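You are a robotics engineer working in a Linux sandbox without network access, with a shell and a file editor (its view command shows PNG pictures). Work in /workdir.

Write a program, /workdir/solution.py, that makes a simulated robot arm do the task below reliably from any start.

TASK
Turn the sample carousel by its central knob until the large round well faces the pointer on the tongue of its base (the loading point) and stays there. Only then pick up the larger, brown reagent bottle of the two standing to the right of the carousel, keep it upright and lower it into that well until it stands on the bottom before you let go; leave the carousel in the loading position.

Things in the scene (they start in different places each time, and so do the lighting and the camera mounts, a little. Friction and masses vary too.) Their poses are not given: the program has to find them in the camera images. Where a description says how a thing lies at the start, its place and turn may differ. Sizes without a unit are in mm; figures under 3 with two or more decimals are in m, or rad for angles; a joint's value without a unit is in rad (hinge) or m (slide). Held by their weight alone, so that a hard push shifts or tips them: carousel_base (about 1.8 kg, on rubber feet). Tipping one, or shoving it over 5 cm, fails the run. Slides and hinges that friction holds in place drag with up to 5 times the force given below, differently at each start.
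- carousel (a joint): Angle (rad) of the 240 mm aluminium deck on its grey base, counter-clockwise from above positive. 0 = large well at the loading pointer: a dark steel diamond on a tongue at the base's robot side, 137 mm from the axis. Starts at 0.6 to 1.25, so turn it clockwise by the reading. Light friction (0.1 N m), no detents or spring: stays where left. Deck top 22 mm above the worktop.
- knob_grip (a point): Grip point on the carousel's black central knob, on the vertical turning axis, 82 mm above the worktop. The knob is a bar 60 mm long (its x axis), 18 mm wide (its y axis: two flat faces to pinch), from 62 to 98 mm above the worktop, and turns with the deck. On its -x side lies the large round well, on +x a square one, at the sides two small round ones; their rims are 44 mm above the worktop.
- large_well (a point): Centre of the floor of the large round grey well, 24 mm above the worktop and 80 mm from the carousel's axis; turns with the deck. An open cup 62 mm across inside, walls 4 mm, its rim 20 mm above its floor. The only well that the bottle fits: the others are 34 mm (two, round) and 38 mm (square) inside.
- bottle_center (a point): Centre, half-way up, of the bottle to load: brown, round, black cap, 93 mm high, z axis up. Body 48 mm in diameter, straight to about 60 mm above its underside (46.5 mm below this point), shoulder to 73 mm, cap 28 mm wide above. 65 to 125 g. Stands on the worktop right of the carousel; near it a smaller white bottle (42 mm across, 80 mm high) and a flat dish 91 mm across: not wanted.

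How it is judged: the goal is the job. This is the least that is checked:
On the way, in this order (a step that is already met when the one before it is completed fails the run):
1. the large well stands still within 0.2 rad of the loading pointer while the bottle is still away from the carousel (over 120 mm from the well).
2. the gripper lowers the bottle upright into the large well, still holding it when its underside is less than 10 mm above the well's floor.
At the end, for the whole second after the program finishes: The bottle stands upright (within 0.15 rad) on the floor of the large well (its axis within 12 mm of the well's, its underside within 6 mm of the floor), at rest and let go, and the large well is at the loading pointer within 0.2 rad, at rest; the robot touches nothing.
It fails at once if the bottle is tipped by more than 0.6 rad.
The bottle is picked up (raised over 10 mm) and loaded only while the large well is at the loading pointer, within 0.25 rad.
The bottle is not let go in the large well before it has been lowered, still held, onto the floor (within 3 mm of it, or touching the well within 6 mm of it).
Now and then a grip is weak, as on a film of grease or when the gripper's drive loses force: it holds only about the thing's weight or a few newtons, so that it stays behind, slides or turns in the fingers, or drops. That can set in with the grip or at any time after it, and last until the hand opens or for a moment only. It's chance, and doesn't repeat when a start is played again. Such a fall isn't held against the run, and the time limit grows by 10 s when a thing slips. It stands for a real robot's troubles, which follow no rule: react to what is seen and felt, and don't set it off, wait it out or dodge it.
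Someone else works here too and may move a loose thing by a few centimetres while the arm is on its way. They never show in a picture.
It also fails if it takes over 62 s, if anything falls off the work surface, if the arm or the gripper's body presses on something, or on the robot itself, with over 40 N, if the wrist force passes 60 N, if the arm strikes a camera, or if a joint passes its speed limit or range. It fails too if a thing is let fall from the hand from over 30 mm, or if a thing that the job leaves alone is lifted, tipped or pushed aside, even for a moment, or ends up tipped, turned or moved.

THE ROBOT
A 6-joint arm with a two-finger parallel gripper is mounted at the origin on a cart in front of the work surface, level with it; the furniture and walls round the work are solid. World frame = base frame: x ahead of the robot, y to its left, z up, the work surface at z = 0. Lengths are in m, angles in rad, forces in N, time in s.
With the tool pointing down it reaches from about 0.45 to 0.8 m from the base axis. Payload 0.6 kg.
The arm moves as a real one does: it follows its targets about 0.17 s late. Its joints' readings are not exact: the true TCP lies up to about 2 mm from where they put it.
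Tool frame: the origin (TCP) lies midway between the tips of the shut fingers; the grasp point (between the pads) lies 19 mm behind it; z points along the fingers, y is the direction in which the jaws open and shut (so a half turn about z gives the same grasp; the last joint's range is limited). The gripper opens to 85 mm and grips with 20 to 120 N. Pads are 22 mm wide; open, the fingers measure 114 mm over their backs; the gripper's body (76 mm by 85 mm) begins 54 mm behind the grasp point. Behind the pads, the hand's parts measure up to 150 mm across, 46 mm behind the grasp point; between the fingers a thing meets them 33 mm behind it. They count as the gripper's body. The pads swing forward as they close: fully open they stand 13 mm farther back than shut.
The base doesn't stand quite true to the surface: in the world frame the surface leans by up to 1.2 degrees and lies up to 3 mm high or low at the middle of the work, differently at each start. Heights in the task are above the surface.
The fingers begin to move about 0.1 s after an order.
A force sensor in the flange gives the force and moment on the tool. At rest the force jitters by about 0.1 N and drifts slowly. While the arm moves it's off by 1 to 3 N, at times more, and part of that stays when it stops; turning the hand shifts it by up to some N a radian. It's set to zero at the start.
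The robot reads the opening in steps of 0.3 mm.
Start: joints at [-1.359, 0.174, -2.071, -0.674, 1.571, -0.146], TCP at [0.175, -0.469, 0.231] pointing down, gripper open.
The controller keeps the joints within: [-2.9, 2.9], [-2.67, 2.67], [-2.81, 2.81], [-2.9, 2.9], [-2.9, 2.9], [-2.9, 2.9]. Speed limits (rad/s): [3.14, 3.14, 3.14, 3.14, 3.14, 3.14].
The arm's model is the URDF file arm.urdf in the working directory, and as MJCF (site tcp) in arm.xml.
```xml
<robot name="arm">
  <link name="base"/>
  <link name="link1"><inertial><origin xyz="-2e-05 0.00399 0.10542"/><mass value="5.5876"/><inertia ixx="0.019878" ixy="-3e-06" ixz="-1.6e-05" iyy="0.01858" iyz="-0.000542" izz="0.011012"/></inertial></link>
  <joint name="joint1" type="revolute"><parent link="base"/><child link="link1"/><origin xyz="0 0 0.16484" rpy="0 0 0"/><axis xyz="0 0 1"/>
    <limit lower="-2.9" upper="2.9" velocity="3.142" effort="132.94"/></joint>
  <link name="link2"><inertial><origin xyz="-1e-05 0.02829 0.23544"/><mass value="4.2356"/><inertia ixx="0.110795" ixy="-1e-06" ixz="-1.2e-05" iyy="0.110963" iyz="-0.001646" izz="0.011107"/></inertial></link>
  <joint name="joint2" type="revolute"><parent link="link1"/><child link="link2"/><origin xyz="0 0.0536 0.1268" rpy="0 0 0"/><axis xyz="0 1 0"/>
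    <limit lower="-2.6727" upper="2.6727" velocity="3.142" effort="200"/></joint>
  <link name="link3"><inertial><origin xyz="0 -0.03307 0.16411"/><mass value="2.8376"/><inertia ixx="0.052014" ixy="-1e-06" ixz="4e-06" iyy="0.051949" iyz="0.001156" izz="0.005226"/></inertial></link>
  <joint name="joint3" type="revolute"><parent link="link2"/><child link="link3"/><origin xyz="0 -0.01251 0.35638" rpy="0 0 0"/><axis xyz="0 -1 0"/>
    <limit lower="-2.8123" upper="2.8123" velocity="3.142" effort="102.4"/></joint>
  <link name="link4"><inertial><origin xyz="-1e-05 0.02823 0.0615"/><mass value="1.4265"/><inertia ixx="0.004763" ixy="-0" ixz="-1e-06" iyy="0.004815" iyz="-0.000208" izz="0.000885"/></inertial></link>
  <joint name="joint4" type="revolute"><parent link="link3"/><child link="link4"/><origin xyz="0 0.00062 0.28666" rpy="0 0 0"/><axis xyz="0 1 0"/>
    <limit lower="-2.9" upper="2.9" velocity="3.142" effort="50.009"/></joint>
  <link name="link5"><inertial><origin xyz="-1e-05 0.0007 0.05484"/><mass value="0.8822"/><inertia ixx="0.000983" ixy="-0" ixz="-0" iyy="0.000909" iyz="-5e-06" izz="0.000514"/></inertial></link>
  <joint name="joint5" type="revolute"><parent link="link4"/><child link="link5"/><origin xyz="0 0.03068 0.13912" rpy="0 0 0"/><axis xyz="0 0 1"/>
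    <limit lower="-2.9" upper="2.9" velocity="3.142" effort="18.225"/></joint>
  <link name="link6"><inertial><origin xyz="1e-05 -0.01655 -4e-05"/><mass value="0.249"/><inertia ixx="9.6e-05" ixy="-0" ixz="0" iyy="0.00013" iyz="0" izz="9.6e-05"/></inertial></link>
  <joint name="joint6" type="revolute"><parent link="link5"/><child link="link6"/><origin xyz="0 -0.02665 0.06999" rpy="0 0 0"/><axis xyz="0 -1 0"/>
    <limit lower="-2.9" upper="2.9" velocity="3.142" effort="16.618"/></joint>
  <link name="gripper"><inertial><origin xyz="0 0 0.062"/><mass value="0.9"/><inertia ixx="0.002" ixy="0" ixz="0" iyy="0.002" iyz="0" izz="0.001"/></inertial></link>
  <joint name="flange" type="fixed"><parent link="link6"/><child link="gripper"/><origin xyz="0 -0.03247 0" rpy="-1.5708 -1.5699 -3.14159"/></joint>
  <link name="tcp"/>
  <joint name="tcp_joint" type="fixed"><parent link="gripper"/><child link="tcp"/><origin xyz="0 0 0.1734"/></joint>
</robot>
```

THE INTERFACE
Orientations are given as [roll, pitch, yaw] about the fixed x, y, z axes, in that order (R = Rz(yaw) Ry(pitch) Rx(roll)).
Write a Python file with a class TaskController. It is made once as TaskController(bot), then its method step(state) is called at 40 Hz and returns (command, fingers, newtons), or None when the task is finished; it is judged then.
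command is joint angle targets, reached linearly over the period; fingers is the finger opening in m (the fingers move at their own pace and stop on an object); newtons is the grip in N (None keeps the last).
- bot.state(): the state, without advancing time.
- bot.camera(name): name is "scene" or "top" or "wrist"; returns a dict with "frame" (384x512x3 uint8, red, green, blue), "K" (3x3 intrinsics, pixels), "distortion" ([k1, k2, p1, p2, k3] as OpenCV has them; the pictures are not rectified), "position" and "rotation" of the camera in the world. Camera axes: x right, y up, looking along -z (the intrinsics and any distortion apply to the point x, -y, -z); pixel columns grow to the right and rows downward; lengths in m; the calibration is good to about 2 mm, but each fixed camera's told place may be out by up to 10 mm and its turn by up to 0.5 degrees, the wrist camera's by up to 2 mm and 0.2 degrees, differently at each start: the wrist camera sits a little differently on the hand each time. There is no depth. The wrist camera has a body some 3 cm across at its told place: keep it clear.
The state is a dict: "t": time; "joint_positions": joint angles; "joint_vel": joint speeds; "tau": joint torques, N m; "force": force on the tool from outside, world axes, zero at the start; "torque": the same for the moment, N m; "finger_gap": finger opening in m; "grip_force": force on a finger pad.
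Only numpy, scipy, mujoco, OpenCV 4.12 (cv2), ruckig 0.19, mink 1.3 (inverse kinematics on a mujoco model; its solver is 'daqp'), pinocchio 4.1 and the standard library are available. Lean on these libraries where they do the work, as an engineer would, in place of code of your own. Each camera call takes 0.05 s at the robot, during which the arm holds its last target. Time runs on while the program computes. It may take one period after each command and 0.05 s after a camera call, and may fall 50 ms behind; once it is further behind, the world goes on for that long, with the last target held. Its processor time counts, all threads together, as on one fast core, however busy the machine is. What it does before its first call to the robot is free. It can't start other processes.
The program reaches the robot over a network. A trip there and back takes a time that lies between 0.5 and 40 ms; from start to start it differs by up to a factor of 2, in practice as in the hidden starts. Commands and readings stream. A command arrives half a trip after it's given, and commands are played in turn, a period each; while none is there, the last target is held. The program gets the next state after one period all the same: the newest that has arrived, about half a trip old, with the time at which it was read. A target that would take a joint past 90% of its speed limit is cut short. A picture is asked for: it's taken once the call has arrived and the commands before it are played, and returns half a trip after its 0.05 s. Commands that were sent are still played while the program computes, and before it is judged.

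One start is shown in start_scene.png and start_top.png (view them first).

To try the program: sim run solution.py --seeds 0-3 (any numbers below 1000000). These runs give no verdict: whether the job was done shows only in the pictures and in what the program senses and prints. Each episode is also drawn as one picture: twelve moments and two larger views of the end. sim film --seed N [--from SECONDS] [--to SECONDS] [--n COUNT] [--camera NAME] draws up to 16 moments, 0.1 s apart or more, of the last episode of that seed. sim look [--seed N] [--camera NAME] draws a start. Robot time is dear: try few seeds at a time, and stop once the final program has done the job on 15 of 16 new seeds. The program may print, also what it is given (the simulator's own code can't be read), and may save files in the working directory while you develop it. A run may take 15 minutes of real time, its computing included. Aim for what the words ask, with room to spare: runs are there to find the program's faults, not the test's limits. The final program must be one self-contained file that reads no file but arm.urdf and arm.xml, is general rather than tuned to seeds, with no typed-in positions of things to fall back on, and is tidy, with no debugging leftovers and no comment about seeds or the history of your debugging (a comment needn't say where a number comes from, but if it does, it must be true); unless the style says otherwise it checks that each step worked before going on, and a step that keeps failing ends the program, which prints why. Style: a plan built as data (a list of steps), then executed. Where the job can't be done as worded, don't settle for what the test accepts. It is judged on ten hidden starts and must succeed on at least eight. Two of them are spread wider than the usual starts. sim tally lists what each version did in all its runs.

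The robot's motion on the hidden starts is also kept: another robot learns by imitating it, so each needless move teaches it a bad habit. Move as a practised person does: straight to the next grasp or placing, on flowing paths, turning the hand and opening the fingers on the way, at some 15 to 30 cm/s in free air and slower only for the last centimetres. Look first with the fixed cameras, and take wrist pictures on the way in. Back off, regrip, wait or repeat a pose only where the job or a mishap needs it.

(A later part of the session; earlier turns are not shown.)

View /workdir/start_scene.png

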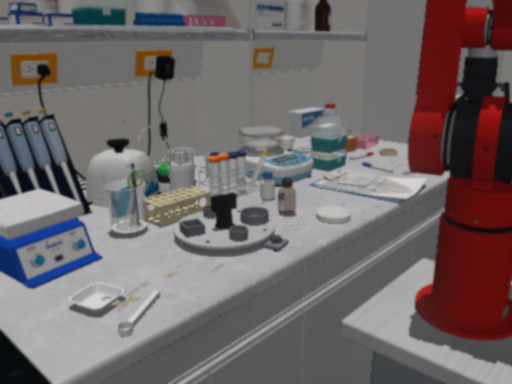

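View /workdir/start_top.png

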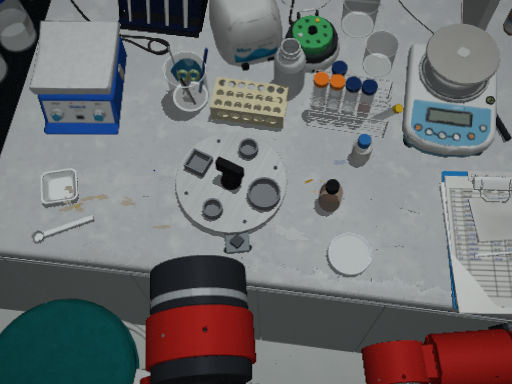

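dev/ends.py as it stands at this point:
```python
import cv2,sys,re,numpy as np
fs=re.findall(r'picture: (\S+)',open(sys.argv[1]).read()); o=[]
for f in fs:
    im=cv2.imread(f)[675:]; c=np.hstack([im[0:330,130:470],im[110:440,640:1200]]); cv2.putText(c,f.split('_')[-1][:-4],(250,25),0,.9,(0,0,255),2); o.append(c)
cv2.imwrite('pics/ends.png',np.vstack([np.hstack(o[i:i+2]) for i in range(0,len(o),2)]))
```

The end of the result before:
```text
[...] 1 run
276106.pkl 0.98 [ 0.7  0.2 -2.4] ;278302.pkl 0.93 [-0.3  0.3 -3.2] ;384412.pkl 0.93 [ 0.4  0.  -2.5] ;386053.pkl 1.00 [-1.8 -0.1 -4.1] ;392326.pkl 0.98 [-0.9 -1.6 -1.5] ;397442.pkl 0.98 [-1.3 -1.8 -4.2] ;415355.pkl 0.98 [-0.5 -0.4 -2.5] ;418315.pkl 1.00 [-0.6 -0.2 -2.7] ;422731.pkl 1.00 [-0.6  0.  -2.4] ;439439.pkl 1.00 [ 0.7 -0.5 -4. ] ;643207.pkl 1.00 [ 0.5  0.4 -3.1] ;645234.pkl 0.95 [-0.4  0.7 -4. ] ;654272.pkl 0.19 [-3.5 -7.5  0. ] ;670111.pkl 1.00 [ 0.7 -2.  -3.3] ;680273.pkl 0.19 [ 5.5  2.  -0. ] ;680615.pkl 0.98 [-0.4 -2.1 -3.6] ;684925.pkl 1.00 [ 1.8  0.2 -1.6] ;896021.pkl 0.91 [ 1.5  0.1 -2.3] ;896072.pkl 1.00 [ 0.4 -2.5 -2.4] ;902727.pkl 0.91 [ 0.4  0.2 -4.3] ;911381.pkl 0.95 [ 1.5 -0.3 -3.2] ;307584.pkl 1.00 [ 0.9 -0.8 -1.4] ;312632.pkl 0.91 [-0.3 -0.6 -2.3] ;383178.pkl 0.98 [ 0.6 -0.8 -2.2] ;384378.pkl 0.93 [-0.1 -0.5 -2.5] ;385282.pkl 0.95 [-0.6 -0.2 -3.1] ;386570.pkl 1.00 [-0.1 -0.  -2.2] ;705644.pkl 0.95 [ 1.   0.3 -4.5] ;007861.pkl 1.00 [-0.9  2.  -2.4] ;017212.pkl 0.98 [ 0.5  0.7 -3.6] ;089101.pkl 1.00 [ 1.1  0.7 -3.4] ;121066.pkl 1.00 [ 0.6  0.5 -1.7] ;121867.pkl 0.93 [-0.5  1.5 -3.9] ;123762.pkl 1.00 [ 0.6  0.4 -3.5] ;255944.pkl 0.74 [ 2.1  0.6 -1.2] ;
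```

```bash
cd /workdir; sim run solution.py --seeds 308-315 > dev/final5.txt; grep -v drawn dev/final5.txt | grep -v printed; python dev/ends.py dev/final5.txt
```

```bash
cd /workdir; cat solution.py
```

```text
seed 308: ran (14.74 s, 0.27 s of it while the program computed)
  peaks (forces smoothed over 0.04 s; joint_speed as a share of its limit): {'wrist_N': 7.74, 'joint_speed': 0.32}; upsets: ['reagent_bottle was moved 21 mm at 1.7 s']
    Done at 13.4 s.
seed 309: ran (15.36 s, 0.24 s of it while the program computed)
  peaks (forces smoothed over 0.04 s; joint_speed as a share of its limit): {'wrist_N': 7.5, 'joint_speed': 0.32}
    Done at 14.1 s.
seed 310: ran (15.1 s, 0.19 s of it while the program computed)
  peaks (forces smoothed over 0.04 s; joint_speed as a share of its limit): {'wrist_N': 7.9, 'joint_speed': 0.32}
    Done at 13.8 s.
seed 311: ran (15.92 s, 0.25 s of it while the program computed)
  peaks (forces smoothed over 0.04 s; joint_speed as a share of its limit): {'wrist_N': 9.72, 'joint_speed': 0.31}
    Done at 14.6 s.
seed 312: ran (16.11 s, 0.23 s of it while the program computed)
  peaks (forces smoothed over 0.04 s; joint_speed as a share of its limit): {'wrist_N': 15.19, 'joint_speed': 0.32}; upsets: ['reagent_bottle was moved 31 mm at 1.8 s']
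    Done at 14.8 s.
seed 313: ran (18.29 s, 0.23 s of it while the program computed)
  peaks (forces smoothed over 0.04 s; joint_speed as a share of its limit): {'wrist_N': 15.34, 'joint_speed': 0.32}; upsets: ['reagent_bottle was moved 16 mm at 1.2 s']
    10.2 s, 'lift it' failed: the bottle slipped out of the fingers
    Done at 17.0 s.
seed 314: ran (14.35 s, 0.22 s of it while the program computed)
  peaks (forces smoothed over 0.04 s; joint_speed as a share of its limit): {'wrist_N': 9.52, 'joint_speed': 0.31}; upsets: ['reagent_bottle was moved 18 mm at 6.9 s']
    Done at 13.1 s.
seed 315: ran (15.44 s, 0.23 s of it while the program computed)
  peaks (forces smoothed over 0.04 s; joint_speed as a share of its limit): {'wrist_N': 12.91, 'joint_speed': 0.32}
    Done at 14.1 s.
8 run
```

```text
"""Turn the sample carousel to its loading point, then load the brown bottle into the large well.

The top camera gives the rough layout and wrist pictures taken on the way in refine it. The job is
the list PLAN at the end of this file: each step checks its own result and names the step to go
back to if it fails. Poses are (x, y, z, yaw) in the world; the hand always points down.
"""
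from dataclasses import dataclass
from typing import Callable

import cv2
import mink
import mujoco
import numpy as np
import ruckig
from scipy.optimize import least_squares
from scipy.spatial.transform import Rotation

cv2.setNumThreads(1)

PERIOD = 0.025
MAX_TRIES = 4

# The band of the bench that is searched for the things: its middle in x and half its depth (m).
BENCH_X, BENCH_REACH = 0.55, 0.20

# The things (m); heights are above the worktop.
DECK_RADIUS, DECK_Z, FLOOR_Z, RIM_Z = 0.120, 0.022, 0.024, 0.044
WELL_ORBIT, POINTER_ORBIT = 0.080, 0.137
KNOB_TOP, KNOB_LENGTH, KNOB_WIDTH = 0.098, 0.060, 0.018
BOTTLE_TOP, BOTTLE_RADIUS, CAP_WIDTH = 0.093, 0.024, 0.028
WHITE_TOP, WHITE_RADIUS = 0.080, 0.021

# Grasps: fingertip height and opening on the way in (m).
KNOB_GRASP_Z, KNOB_OPENING = 0.070, 0.050
CAP_GRASP_Z, CAP_OPENING = 0.0765, 0.056
LIGHT_GRIP = 20.0       # N, for closing on things and for carrying
TIGHT_GRIP = 60.0       # N, for turning the knob, and when the grip on the cap is felt to give

# Motion.
TRAVEL_SPEED, CARRY_SPEED, NEAR_SPEED, TOUCH_SPEED = 0.28, 0.22, 0.15, 0.014
ACCELERATION, JERK = 0.8, 5.0
TURN_RADIUS = 0.15      # a turn of the hand is timed like a move of this length per radian
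HOVER = 0.068           # fingertips above their grasp before they go down
HEADROOM = 0.022        # carried bottle above whatever it passes over
GIVE_RATE, GIVE_BAND = 1.6e-4, 3.0      # the hand on the knob gives way by m/s per N beyond this many N
NEAREST_REACH = 0.43    # from the base axis; the hand does not back in further for a look
LOOKOUT_Z = 0.24        # fingertip height for a wide look when a thing has been lost from sight

# Checks.
MIN_SUPPORT = 0.55      # share of a thing's outline that must lie on edges in a picture
SMALL_TURNS = (-0.1, 0.0, 0.1)      # deck yaws tried about the expected one
ALIGNED = 0.05          # rad between well and pointer that is good enough to stop turning
LOADABLE = 0.15         # rad beyond which the bottle is not put in
MAX_SLIDE = 0.005       # m the cap may slide in the fingers on lifting before it is gripped anew
BUMP_FORCE = 8.0        # N, unexpected contact at speed
TOUCH_FORCE = 3.0       # N, expected contact while creeping


class StepFailed(Exception):
    """A step's check did not pass; resume, if given, overrides the plan's step to go back to."""

    def __init__(self, why, resume=None):
        super().__init__(why)
        self.resume = resume


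class JobFailed(Exception):
    """Something has happened that trying again cannot mend."""


# ---------------------------------------------------------------------------------------- shapes

def lathe(x, y, *rings, sides=24):
    """Vertices of an upright round solid; each ring is (radius, height)."""
    a = np.linspace(0, 2 * np.pi, sides, endpoint=False)
    return np.vstack([np.c_[x + r * np.cos(a), y + r * np.sin(a), np.full(sides, z)] for r, z in rings])


def box(xs, ys, zs):
    return np.array([(x, y, z) for x in xs for y in ys for z in zs])


def placed(points, pose):
    """Carry points from a thing's own frame to the world."""
    c, s = np.cos(pose[3]), np.sin(pose[3])
    return np.asarray(points) @ np.array([[c, s, 0], [-s, c, 0], [0, 0, 1]]) + pose[:3]


def raised(pose, dz):
    return pose + [0, 0, dz, 0]


def apart(a, b):
    """Horizontal distance."""
    return np.hypot(a[0] - b[0], a[1] - b[1])


@dataclass
class Part:
    """A convex piece of a thing and its rough shade against the worktop: (brightness, redness)."""
    vertices: np.ndarray
    shade: tuple


PALE, LIGHT_GREY, GREY, BLACK = (0, 0), (-0.4, 0), (-0.8, 0), (-1.8, 0)
BROWN, BLUE = (-0.8, 0.9), (-0.6, -2.0)

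# Outlines as the cameras show them (rounded edges make some a little undersize).
# Within a thing, later parts cover earlier ones.
CAROUSEL = [
    *(Part(lathe(x, y, (0.0038, DECK_Z + 0.001), sides=8), GREY)
      for x in (-0.0707, 0.0707) for y in (-0.0707, 0.0707)),
    Part(lathe(-WELL_ORBIT, 0, (0.0347, DECK_Z), (0.0347, RIM_Z)), GREY),
    *(Part(lathe(0, y, (0.0207, DECK_Z), (0.0207, RIM_Z)), GREY) for y in (-WELL_ORBIT, WELL_ORBIT)),
    Part(box((0.057, 0.103), (-0.023, 0.023), (DECK_Z, RIM_Z)), GREY),
    Part(lathe(0, 0, (0.022, DECK_Z), (0.020, 0.060)), BLACK),
    Part(box((-0.0293, 0.0293), (-0.0085, 0.0085), (0.063, 0.097)), BLACK),
]
POINTER = [
    Part(box((-0.157, -0.100), (-0.026, 0.026), (0.004, 0.0105)), LIGHT_GREY),
    Part(lathe(-POINTER_ORBIT, 0, (0.015, 0.0105), (0.015, DECK_Z), sides=4), GREY),
    Part(lathe(0, 0, (DECK_RADIUS, DECK_Z), sides=48), PALE),
]
CAP = Part(lathe(0, 0, (CAP_WIDTH / 2, 0.075), (CAP_WIDTH / 2, BOTTLE_TOP)), BLACK)
BOTTLE = [Part(lathe(0, 0, (BOTTLE_RADIUS, 0.002), (BOTTLE_RADIUS, 0.060), (0.013, 0.073)), BROWN), CAP]
WHITE_BOTTLE = [
    Part(lathe(0, 0, (WHITE_RADIUS, 0), (WHITE_RADIUS, 0.052), (0.012, 0.063)), PALE),
    Part(lathe(0, 0, (0.013, 0.064), (0.013, WHITE_TOP)), BLUE),
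]
# The elbow's housing in link3's frame; it can stand in the top camera's way.
ELBOW = lathe(0, 0, (0.054, -0.100), (0.054, 0.115))[:, [0, 2, 1]]


def middle_height(parts):
    return np.mean([part.vertices[:, 2].mean() for part in parts])


def hand_solids(gap):
    """Boxes in the tool frame that cover the hand as the wrist camera sees it."""
    half, tip = gap / 2, -0.013 * (gap / 0.085) ** 2
    solids = [box((-0.015, 0.015), (-0.075, 0.075), (-0.100, -0.073))]
    for side in (-1, 1):
        solids += [box((-0.011, 0.011), side * (half + np.array([0.001, 0.009])), (-0.045, tip)),
                   box((-0.014, 0.014), side * (half + np.array([0.002, 0.017])), (-0.060, tip - 0.018)),
                   box((-0.020, 0.020), side * (half + np.array([-0.004, 0.036])), (-0.090, tip - 0.045))]
    return solids


# ---------------------------------------------------------------------------------------- vision

class View:
    """One picture with its camera model."""

    def __init__(self, shot):
        self.frame = shot["frame"]
        self.K, self.distortion = np.array(shot["K"]), np.array(shot["distortion"])
        self.eye = np.array(shot["position"])
        self.axes = Rotation.from_euler("xyz", shot["rotation"]).as_matrix() * [1, -1, -1]
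        self.grey = cv2.cvtColor(self.frame.astype(np.float32), cv2.COLOR_RGB2GRAY)
        self.clear = np.zeros(self.grey.shape, np.uint8)
        self.clear[2:-2, 2:-2] = 1
        self.hand = None    # the hand's pose when a wrist picture was taken

    def project(self, points):
        p = (points - self.eye) @ self.axes
        xy = np.clip(p[..., :2] / np.maximum(p[..., 2:], 0.01), -1.8, 1.8)
        x, y = xy[..., 0], xy[..., 1]
        k1, k2, p1, p2, k3 = self.distortion
        r2 = x * x + y * y
        radial = 1 + r2 * (k1 + r2 * (k2 + r2 * k3))
        u = x * radial + 2 * p1 * x * y + p2 * (r2 + 2 * x * x)
        v = y * radial + 2 * p2 * x * y + p1 * (r2 + 2 * y * y)
        return np.stack([self.K[0, 0] * u + self.K[0, 2], self.K[1, 1] * v + self.K[1, 2]], -1)

    def hide(self, solids):
        """Mark the pixels that these solids cover as not to be used."""
        for vertices in solids:
            hull = cv2.convexHull(self.project(vertices).round().astype(np.int32))
            cv2.fillConvexPoly(self.clear, hull, 0)
            cv2.polylines(self.clear, [hull], True, 0, 4)

    def usable(self, pixels):
        return sample(self.clear, pixels, cv2.INTER_NEAREST) > 0


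def sample(image, pixels, how=cv2.INTER_LINEAR):
    return cv2.remap(image, pixels.astype(np.float32), None, how)


def search(view, parts, guess, reach, yaws=(0.0,), detail=30):
    """Slide a drawing of the thing over a plan view of the picture, up to reach from the guess.

    The drawing has about detail cells from centre to edge. Returns the best pose and its correlation."""
    level = guess[2] + middle_height(parts)
    size = max(np.abs(part.vertices[:, :2]).max() for part in parts) + 0.025
    cell = max(size / detail, 0.0025)
    half = round(size / cell)
    nx, ny = np.round(np.broadcast_to(reach, 2) / cell).astype(int)
    gx, gy = np.mgrid[-nx - half:nx + half + 1, -ny - half:ny + half + 1] * cell
    pixels = view.project(np.dstack([guess[0] + gx, guess[1] + gy, np.full(gx.shape, level)]))
    usable = view.usable(pixels)
    best_pose, best_match = guess, 0.0
    if usable.mean() < 0.2:
        return best_pose, best_match
    rgb = np.log(sample(view.frame, pixels).astype(np.float32) + 12)
    plan = np.dstack([rgb.mean(2), 2 * (rgb[..., 0] - rgb[..., 2])])
    plan = (plan - np.median(plan[usable], 0)) * usable[..., None]
    for yaw in yaws:
        drawing = np.zeros((2 * half + 1, 2 * half + 1, 2), np.float32)
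        for part in parts:
            rays = placed(part.vertices, [*guess[:3], yaw]) - view.eye
            xy = view.eye[:2] + rays[:, :2] * (level - view.eye[2]) / rays[:, 2:]
            corners = (((xy - guess[:2]) / cell + half)[:, ::-1] * 16).astype(np.int32)
            cv2.fillConvexPoly(drawing, cv2.convexHull(corners), part.shade, shift=4)
        _, match, _, (j, i) = cv2.minMaxLoc(cv2.matchTemplate(plan, drawing, cv2.TM_CCOEFF_NORMED))
        if match > best_match:
            best_match = match
            best_pose = np.array([guess[0] + (i - nx) * cell, guess[1] + (j - ny) * cell, guess[2], yaw])
    return best_pose, best_match


def outline(view, parts, pose):
    """Points (thing's frame) 3 pixels apart on its visible dark-to-light outlines.

    Returns them, their pixel normals and the share of the thing that is in clear view."""
    owner = np.zeros_like(view.clear)
    points, normals, labels = [], [], []
    for label, part in enumerate(parts, 1):
        pixels = view.project(placed(part.vertices, pose)).astype(np.float32)
        ring = cv2.convexHull(pixels, returnPoints=False).ravel()
        cv2.fillConvexPoly(owner, pixels[ring].round().astype(np.int32), label)
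        ring = np.r_[ring, ring[0]]
        sides = np.diff(pixels[ring], axis=0)
        lengths = np.maximum(np.hypot(*sides.T), 1e-6)
        ends = np.cumsum(lengths)
        along = np.arange(0, ends[-1], 3.0)
        k = np.searchsorted(ends, along)
        back = ((ends[k] - along) / lengths[k])[:, None]
        points.append(part.vertices[ring[k]] * back + part.vertices[ring[k + 1]] * (1 - back))
        normals.append(np.c_[sides[k, 1], -sides[k, 0]] / lengths[k, None])
        labels.append(np.full(len(k), label))
    points, normals, labels = np.vstack(points), np.vstack(normals), np.concatenate(labels)
    probes = view.project(placed(points, pose))[:, None] + normals[:, None] * [[-2.0], [3.0]]
    inside, outside = sample(owner, probes, cv2.INTER_NEAREST).T
    brightness = np.array([0] + [part.shade[0] for part in parts])
    in_view = view.usable(probes).all(1)
    keep = (inside == labels) & (brightness[outside] > brightness[inside]) & in_view
    return points[keep], normals[keep], in_view.mean()


def sweep(view, parts, poses):
    """For each of a run of closely spaced poses, the contrast that the picture shows along the outline."""
    scores = []
    for group in np.array_split(poses, max(len(poses) // 12, 1)):
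        points, normals, _ = outline(view, parts, group[len(group) // 2])
        if len(points) == 0:
            scores.append(np.zeros(len(group)))
            continue
        pixels = view.project(np.array([placed(points, pose) for pose in group]))
        inner, outer = sample(view.grey, pixels - normals), sample(view.grey, pixels + normals)
        contrast = np.clip((outer - inner) / (outer + inner + 24), -0.2, 0.2)
        scores.append((contrast * view.usable(pixels)).sum(1))
    return np.concatenate(scores)


def edge_profiles(view, pixels, normals, width):
    """Half-pixel offsets up to width along each normal, with the rise in brightness and the contrast at each."""
    offsets = np.arange(-width - 1, width + 1.1, 0.5)
    profile = sample(view.grey, pixels[:, None] + normals[:, None] * offsets[:, None])
    rise = profile[:, 2:] - profile[:, :-2]
    return offsets[1:-1], rise, rise / (profile[:, 2:] + profile[:, :-2] + 24)


def vote(view, points, normals, pose):
    """The pose on a grid about this one that puts most outline points on edges.

    Weak edges count as much as strong ones, so that hard shadows beside a thing do not draw it off."""
    stride = len(points) // 150 + 1
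    points, normals = points[::stride], normals[::stride]
    pixels = view.project(placed(points, pose))
    offsets, _, contrast = edge_profiles(view, pixels, normals, 14)
    cell = np.array([0.0015, 0.0015, 0.003, 0.015])
    shifts = np.array([((view.project(placed(points, pose + step)) - pixels) * normals).sum(1)
                       for step in np.diag(cell)])
    grid = np.mgrid[-4:5, -4:5, -1:2, -3:4].reshape(4, -1).T
    moved = np.einsum("gk,kp->gp", grid.astype(np.float32), shifts.astype(np.float32))
    k = np.clip(2 * (moved - np.float32(offsets[0])) + 0.5, 0, len(offsets) - 1).astype(np.int32)
    votes = np.clip(contrast, 0, 0.12).take(k + len(offsets) * np.arange(len(points), dtype=np.int32)).sum(1)
    return pose + cell * grid[votes.argmax()]


def find_edges(view, pixels, normals, width):
    """Offset along each normal of the nearest clear dark-to-light edge, and whether there is one."""
    offsets, rise, contrast = edge_profiles(view, pixels, normals, width)
    rows = np.arange(len(pixels))
    k = (np.minimum(contrast, 0.15) * np.exp(-0.5 * (offsets / width) ** 2))[:, 1:-1].argmax(1) + 1
    for _ in range(3):
        k = np.clip(k + np.argmax([rise[rows, k + d] for d in (-1, 0, 1)], 0) - 1, 1, len(offsets) - 2)
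    before, peak, after = (rise[rows, k + d] for d in (-1, 0, 1))
    fraction = 0.25 * (after - before) / np.maximum(2 * peak - before - after, 1e-3)
    return offsets[k] + np.clip(fraction, -0.5, 0.5), contrast[rows, k] > 0.03


def fit(view, parts, guess):
    """Pull the thing's outline onto the picture's edges; returns the pose and the share that then lies on one."""
    points, normals, in_view = outline(view, parts, guess)
    if in_view < 0.5 or len(points) < 20:
        return guess, 0.0
    pose = vote(view, points, normals, guess)
    spread = np.array([0.02, 0.02, 0.005, 0.2])
    for width in (2.5, 2):
        pixels = view.project(placed(points, pose))
        offsets, found = find_edges(view, pixels, normals, width)
        edges = pixels + normals * offsets[:, None]
        scale = width / 5

        def misfit(p):
            return ((view.project(placed(points, p)) - edges) * normals).sum(1)[found]

        def residuals(p):
            e = misfit(p) / scale
            return np.r_[scale * np.sign(e) * np.sqrt(np.log1p(e * e)), (p - guess) / spread]
< truncated lines 323-703 >
...bottle is gone."""
        if not self.firm:
            self.grip = TIGHT_GRIP
        if self.gap < CAP_WIDTH - 0.005:
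            self.opening = CAP_OPENING
            self.bottle = Track(BOTTLE, self.hand + self.hang)
            if self.arm.goal[2] < self.hand[2] - 0.006:     # the closing fingers must not come down on it
                self.arm.stop_at(raised(self.hand, 0.005))
            raise StepFailed("the bottle slipped out of the fingers", resume="reach for the bottle")

    def rise(self, z, clear_z):
        """Go straight up to z, returning as soon as the fingertips are past clear_z."""
        if self.arm.goal[2] < clear_z:
            self.arm.move(raised(self.arm.goal, z - self.arm.goal[2]), TRAVEL_SPEED)
            yield from self.until(lambda: self.arm.pose[2] > clear_z)

    def look_around(self, look, what):
        """Go up, and back so that the fingers hide less, for a wide view of a thing that has been lost."""
        self.arm.brake()
        yield from self.rise(LOOKOUT_Z, LOOKOUT_Z - 0.08)
        back = np.clip(np.hypot(*self.arm.goal[:2]) - NEAREST_REACH, 0.0, 0.08)
        self.arm.move(np.r_[placed([-back, 0, 0], self.arm.goal)[:2], LOOKOUT_Z, self.arm.goal[3]], NEAR_SPEED)
        yield from self.finish_move()
        for _ in range(MAX_TRIES):
            if (yield from look(wide=True)):
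                return
            yield from self.wait(lambda: False, 0.3)
        raise JobFailed(f"{what} is nowhere to be seen")

    def reach(self, grasp, look, what, seen):
        """Bring the open fingers around a thing; grasp() is the latest estimate of where they belong."""
        def hover():
            return raised(grasp(), HOVER)

        def fingers_open():
            return self.gap > self.opening - 0.015

        if not (seen and apart(self.arm.goal, grasp()) < 0.008 and self.arm.goal[2] < grasp()[2] + 0.015):
            clear_z = self.carousel.pose[2] + KNOB_TOP
            yield from self.rise(max(hover()[2], clear_z + 0.04), max(hover()[2] - 0.04, clear_z))
            self.arm.move(hover(), TRAVEL_SPEED)
            yield from self.until_within(0.09)
            yield from look()
            self.arm.amend(hover())
            yield from self.until_within(0.015)
            yield from self.wait(fingers_open, 1.0)
            descent_from = self.arm.goal[2]
            self.arm.move(grasp(), NEAR_SPEED)
            yield from self.until(lambda: self.arm.pose[2] < descent_from - 0.005)
            if not (yield from look()):
                yield from self.look_around(look, what)
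                raise StepFailed(f"{what} could not be made out on the way in")
            if self.arm.length(self.arm.goal - grasp()) > 0.008:
                self.arm.brake()
                self.arm.move(np.r_[grasp()[:2], max(self.arm.goal[2], hover()[2] - 0.03), grasp()[3]], NEAR_SPEED)
                yield from self.until_within(0.004)
        guard = self.bump_guard()
        self.arm.move(grasp(), NEAR_SPEED)
        yield from self.finish_move(guard)
        yield from look()
        if apart(self.arm.goal, grasp()) > 0.010:
            raise StepFailed("it is no longer between the fingers")
        if self.arm.length(self.arm.goal - grasp()) > 0.003:
            self.arm.amend(grasp())
            yield from self.finish_move(guard)

    def pinch(self, width):
        """Close the fingers; True if they hold something of this width firmly."""
        self.opening, self.grip, self.free_force = 0.0, LIGHT_GRIP, self.force
        yield from self.wait(lambda: self.gap < width + 0.002, 0.8)
        firm = yield from self.wait(lambda: self.firm, 0.15)
        return firm and abs(self.gap - width) < 0.004

    def let_go(self, opening):
        self.opening = opening
        if not (yield from self.wait(lambda: self.gap > opening - 0.014, 1.5)):
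            raise StepFailed("the fingers do not open")

    def cap_grasp(self, yaw):
        """The grasp on the cap, turned from yaw only as far as keeps the fingers off the white bottle."""
        position = raised(self.bottle.pose, CAP_GRASP_Z)[:3]
        if self.white is not None:
            for turn in (0.0, 0.3, -0.3, 0.6, -0.6, 0.9, -0.9):
                along, across, _ = np.abs(placed(self.white[:3] - position, [0, 0, 0, -yaw - turn]))
                if along > 0.030 or across > CAP_OPENING / 2 + 0.036:
                    return np.r_[position, yaw + turn]
        return np.r_[position, yaw]

    def hand_for(self, bottle):
        """The hand's pose that puts the held bottle's underside here."""
        return np.r_[bottle[:3] - self.hang[:3], self.arm.goal[3]]

    def route_to(self, place):
        """Bend, height of the bottle's underside, and height from which it may move sideways."""
        obstacles = [(self.carousel.pose, DECK_RADIUS, RIM_Z)]
        obstacles += [(placed([x, 0, 0], self.carousel.pose), KNOB_WIDTH / 2, KNOB_TOP)
                      for x in (-KNOB_LENGTH / 2, 0, KNOB_LENGTH / 2)]
        if self.white is not None:
            obstacles.append((self.white, WHITE_RADIUS + 0.008, WHITE_TOP))
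        bend, height, free_run = plan_route((self.arm.goal + self.hang)[:2], place[:2], obstacles)
        top = self.carousel.pose[2] + height
        return bend, top + HEADROOM, top - free_run / 2

    def set_off(self, place):
        """Lift the held bottle and start it towards a point above place."""
        bend, z, clear_z = self.route_to(place)
        start = self.arm.goal + self.hang
        clear_z = max(clear_z, self.carousel.pose[2] + 0.03)
        self.arm.move(self.hand_for(np.r_[start[:2], max(z, start[2])]), NEAR_SPEED)
        yield from self.until(lambda: (self.arm.pose + self.hang)[2] > clear_z, self.holding_guard)
        if bend is not None:
            self.arm.move(self.hand_for(np.r_[bend, z]), CARRY_SPEED)
            yield from self.until_within(0.04, self.holding_guard)
        self.arm.move(self.hand_for(np.r_[place[:2], z]), CARRY_SPEED)

    def set_down(self, place):
        """Lower the held bottle until it meets something; returns its height above place and whether it touched."""
        standing = self.hand_for(place)
        rest = self.force[2]

        def pressed(limit):
            return min(force[2] for force in self.forces[-2:]) - rest > limit

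        if self.arm.goal[2] > standing[2] + 0.006:
            self.arm.move(raised(standing, 0.005), NEAR_SPEED)
        yield from self.until(lambda: self.arm.pose[2] < standing[2] + 0.008 or pressed(BUMP_FORCE), self.holding_guard)
        self.arm.move(raised(standing, -0.008), TOUCH_SPEED)
        yield from self.until(lambda: self.hand[2] < standing[2] + 0.008 or pressed(BUMP_FORCE), self.holding_guard)
        touched = pressed(BUMP_FORCE)
        if not touched:
            rest = self.force[2]
            touched = yield from self.wait(lambda: pressed(TOUCH_FORCE), self.arm.time_left + 0.2, self.holding_guard)
        self.arm.stop_at(np.r_[self.arm.goal[:2], self.hand[2], self.arm.goal[3]])
        if not touched or self.hand[2] > standing[2] + 0.004:
            # The bottle may have slid in the fingers.
            yield
            self.look_at_held_bottle()
        return (self.hand + self.hang - place)[2], touched

    def put_back(self):
        """Stand the held bottle where it was picked up and let go."""
        self.arm.brake()
        yield from self.wait(lambda: not self.arm.strokes and abs(self.hand[2] - self.arm.goal[2]) < 0.002,
                             0.8, self.holding_guard)
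        self.look_at_held_bottle()
        if apart(self.arm.goal + self.hang, self.bottle.pose) > 0.02:
            yield from self.set_off(self.bottle.pose)
            yield from self.until_within(0.008, self.holding_guard)
        yield from self.set_down(self.bottle.pose)
        yield from self.let_go(CAP_OPENING)

    # Steps

    def survey(self):
        joints = self.state["joint_positions"]
        if self.mount is None:
            position, rotation = self.arm.frame(joints)
            wrist = View(self.bot.camera("wrist"))
            self.mount = rotation.T @ (wrist.eye - position), rotation.T @ wrist.axes
        view = View(self.bot.camera("top"))
        position, rotation = self.arm.frame(joints, "link3", "body")
        view.hide([ELBOW @ rotation.T + position])
        yield
        carousel, support = find_carousel(view)
        if support < MIN_SUPPORT:
            raise StepFailed("the top camera does not show the carousel")
        to_its_right = np.array([BENCH_X, carousel[1] - DECK_RADIUS - 0.28, 0, 0])
        bottle, match = search(view, BOTTLE, to_its_right, (BENCH_REACH, 0.28))
        if match < 0.5:
            raise StepFailed("the top camera does not show the brown bottle")
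        white, match = search(view, WHITE_BOTTLE, to_its_right, (BENCH_REACH, 0.28))
        self.white = white if match > 0.6 else None
        self.pointer = Pointer(carousel[3])
        self.pointer.update(view, carousel)
        self.carousel, self.bottle = Track(CAROUSEL, carousel * [1, 1, 0, 1]), Track(BOTTLE, bottle)

    def reach_knob(self):
        self.opening = KNOB_OPENING
        yield from self.reach(lambda: raised(self.carousel.pose, KNOB_GRASP_Z), self.look_at_carousel,
                              "the carousel with its pointer", self.carousel.seen)

    def pinch_knob(self):
        if not (yield from self.pinch(KNOB_WIDTH)):
            yield from self.let_go(KNOB_OPENING)
            raise StepFailed("the fingers did not close firmly on the knob")

    def turn_knob(self):
        start = self.hand[3]
        self.grip = TIGHT_GRIP
        self.arm.move(self.arm.goal - [0, 0, 0, self.misalignment], NEAR_SPEED)
        # Stop early if the knob prises the fingers open.
        yield from self.until(lambda: self.gap > KNOB_WIDTH + 0.006, self.give_way)
        self.arm.brake()
        yield from self.wait(lambda: abs(self.hand[3] - self.arm.goal[3]) < 0.02, 0.6, self.give_way)
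        self.carousel.pose[3] += self.arm.goal[3] - start

    def release_knob(self):
        yield from self.let_go(KNOB_OPENING)
        if not self.carousel.update(self.wrist_view(), 0.02, np.arange(-0.2, 0.9, 0.1)):
            yield from self.look_around(self.look_at_carousel, "the carousel")
        if abs(self.misalignment) > ALIGNED:
            raise StepFailed(f"the well is {self.misalignment:+.2f} rad from the pointer")

    def reach_bottle(self):
        self.opening = CAP_OPENING
        if not self.bottle.seen:
            self.bottle.pose[2] = self.carousel.pose[2] + self.on_deck(self.bottle.pose) * FLOOR_Z
        yaw = self.arm.goal[3]
        yield from self.reach(lambda: self.cap_grasp(yaw), self.look_at_bottle,
                              "the upright bottle", self.bottle.seen)
        if abs(self.misalignment) > LOADABLE:
            raise StepFailed("the well has left the pointer", resume="reach for the knob")

    def grip_bottle(self):
        if not (yield from self.pinch(CAP_WIDTH)):
            yield from self.let_go(CAP_OPENING)
            raise StepFailed("the fingers did not close firmly on the cap")
        # The jaws centre the cap between them, but not along the pads.
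        hand = self.hand
        along = np.array([np.cos(hand[3]), np.sin(hand[3])])
        offset = self.bottle.pose - hand
        self.hang = np.r_[along * (along @ offset[:2]), offset[2], 0.0]

    def lift_bottle(self):
        gripped_at, hang = self.hand[2], self.hang
        _, z, _ = self.route_to(self.well)
        self.arm.move(self.hand_for(np.r_[(self.arm.goal + hang)[:2], z]), NEAR_SPEED)
        yield from self.wait(lambda: self.hand[2] > gripped_at + 0.005 or not self.firm, 1.0, self.holding_guard)
        self.look_at_held_bottle()
        yield
        if hang[2] - self.hang[2] > MAX_SLIDE or not self.firm:
            yield from self.put_back()
            raise StepFailed("the grip on the cap is weak")

    def carry_bottle(self):
        yield from self.set_off(self.well)
        yield from self.until_within(0.015, self.holding_guard)
        self.carousel.update(self.look_at_held_bottle(), turns=SMALL_TURNS)
        if abs(self.misalignment) > LOADABLE:
            yield from self.put_back()
            raise StepFailed("the well has left the pointer", resume="reach for the knob")
        self.arm.amend(np.r_[self.hand_for(self.well)[:2], self.arm.goal[2:]])
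        yield from self.until_within(0.008, self.holding_guard)

    def lower_bottle(self):
        height, touched = yield from self.set_down(self.well)
        if touched and abs(height - (RIM_Z - FLOOR_Z)) < 0.008:
            yield from self.put_back()
            raise StepFailed("the bottle met the well's rim", resume="reach for the bottle")
        if height > (0.005 if touched else 0.001):
            raise StepFailed("the bottle is not on the well's floor yet")

    def release_bottle(self):
        yield from self.let_go(CAP_OPENING)
        z = self.well[2] + CAP_GRASP_Z + HOVER
        yield from self.rise(z, z)

    def check_result(self):
        view = self.wrist_view()
        yield
        # Only the cap is looked for: the glass does not stand out against the well.
        pose, support = fit(view, [CAP], self.well)
        if support < MIN_SUPPORT or np.linalg.norm((pose - self.well)[:3]) > 0.010:
            raise StepFailed("the bottle is not to be seen standing in the well")
        self.bottle = Track(BOTTLE, pose)
        view.hide(placed(part.vertices, pose) for part in BOTTLE)
        self.carousel.update(view, turns=SMALL_TURNS)
        if abs(self.misalignment) > LOADABLE:
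            raise StepFailed("the well has left the pointer", resume="reach for the knob")


@dataclass
class Step:
    name: str
    action: Callable
    on_failure: str


PLAN = [
    Step("survey the bench", TaskController.survey, on_failure="survey the bench"),
    Step("reach for the knob", TaskController.reach_knob, on_failure="reach for the knob"),
    Step("pinch the knob", TaskController.pinch_knob, on_failure="reach for the knob"),
    Step("turn the well to the pointer", TaskController.turn_knob, on_failure="reach for the knob"),
    Step("let go of the knob", TaskController.release_knob, on_failure="reach for the knob"),
    Step("reach for the bottle", TaskController.reach_bottle, on_failure="reach for the bottle"),
    Step("grip the bottle", TaskController.grip_bottle, on_failure="reach for the bottle"),
    Step("lift it", TaskController.lift_bottle, on_failure="reach for the bottle"),
    Step("carry it over the well", TaskController.carry_bottle, on_failure="reach for the bottle"),
    Step("lower it to the floor", TaskController.lower_bottle, on_failure="lower it to the floor"),
    Step("let go and withdraw", TaskController.release_bottle, on_failure="let go and withdraw"),
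    Step("check the result", TaskController.check_result, on_failure="check the result"),
]
```

View /workdir/pics/ends.png

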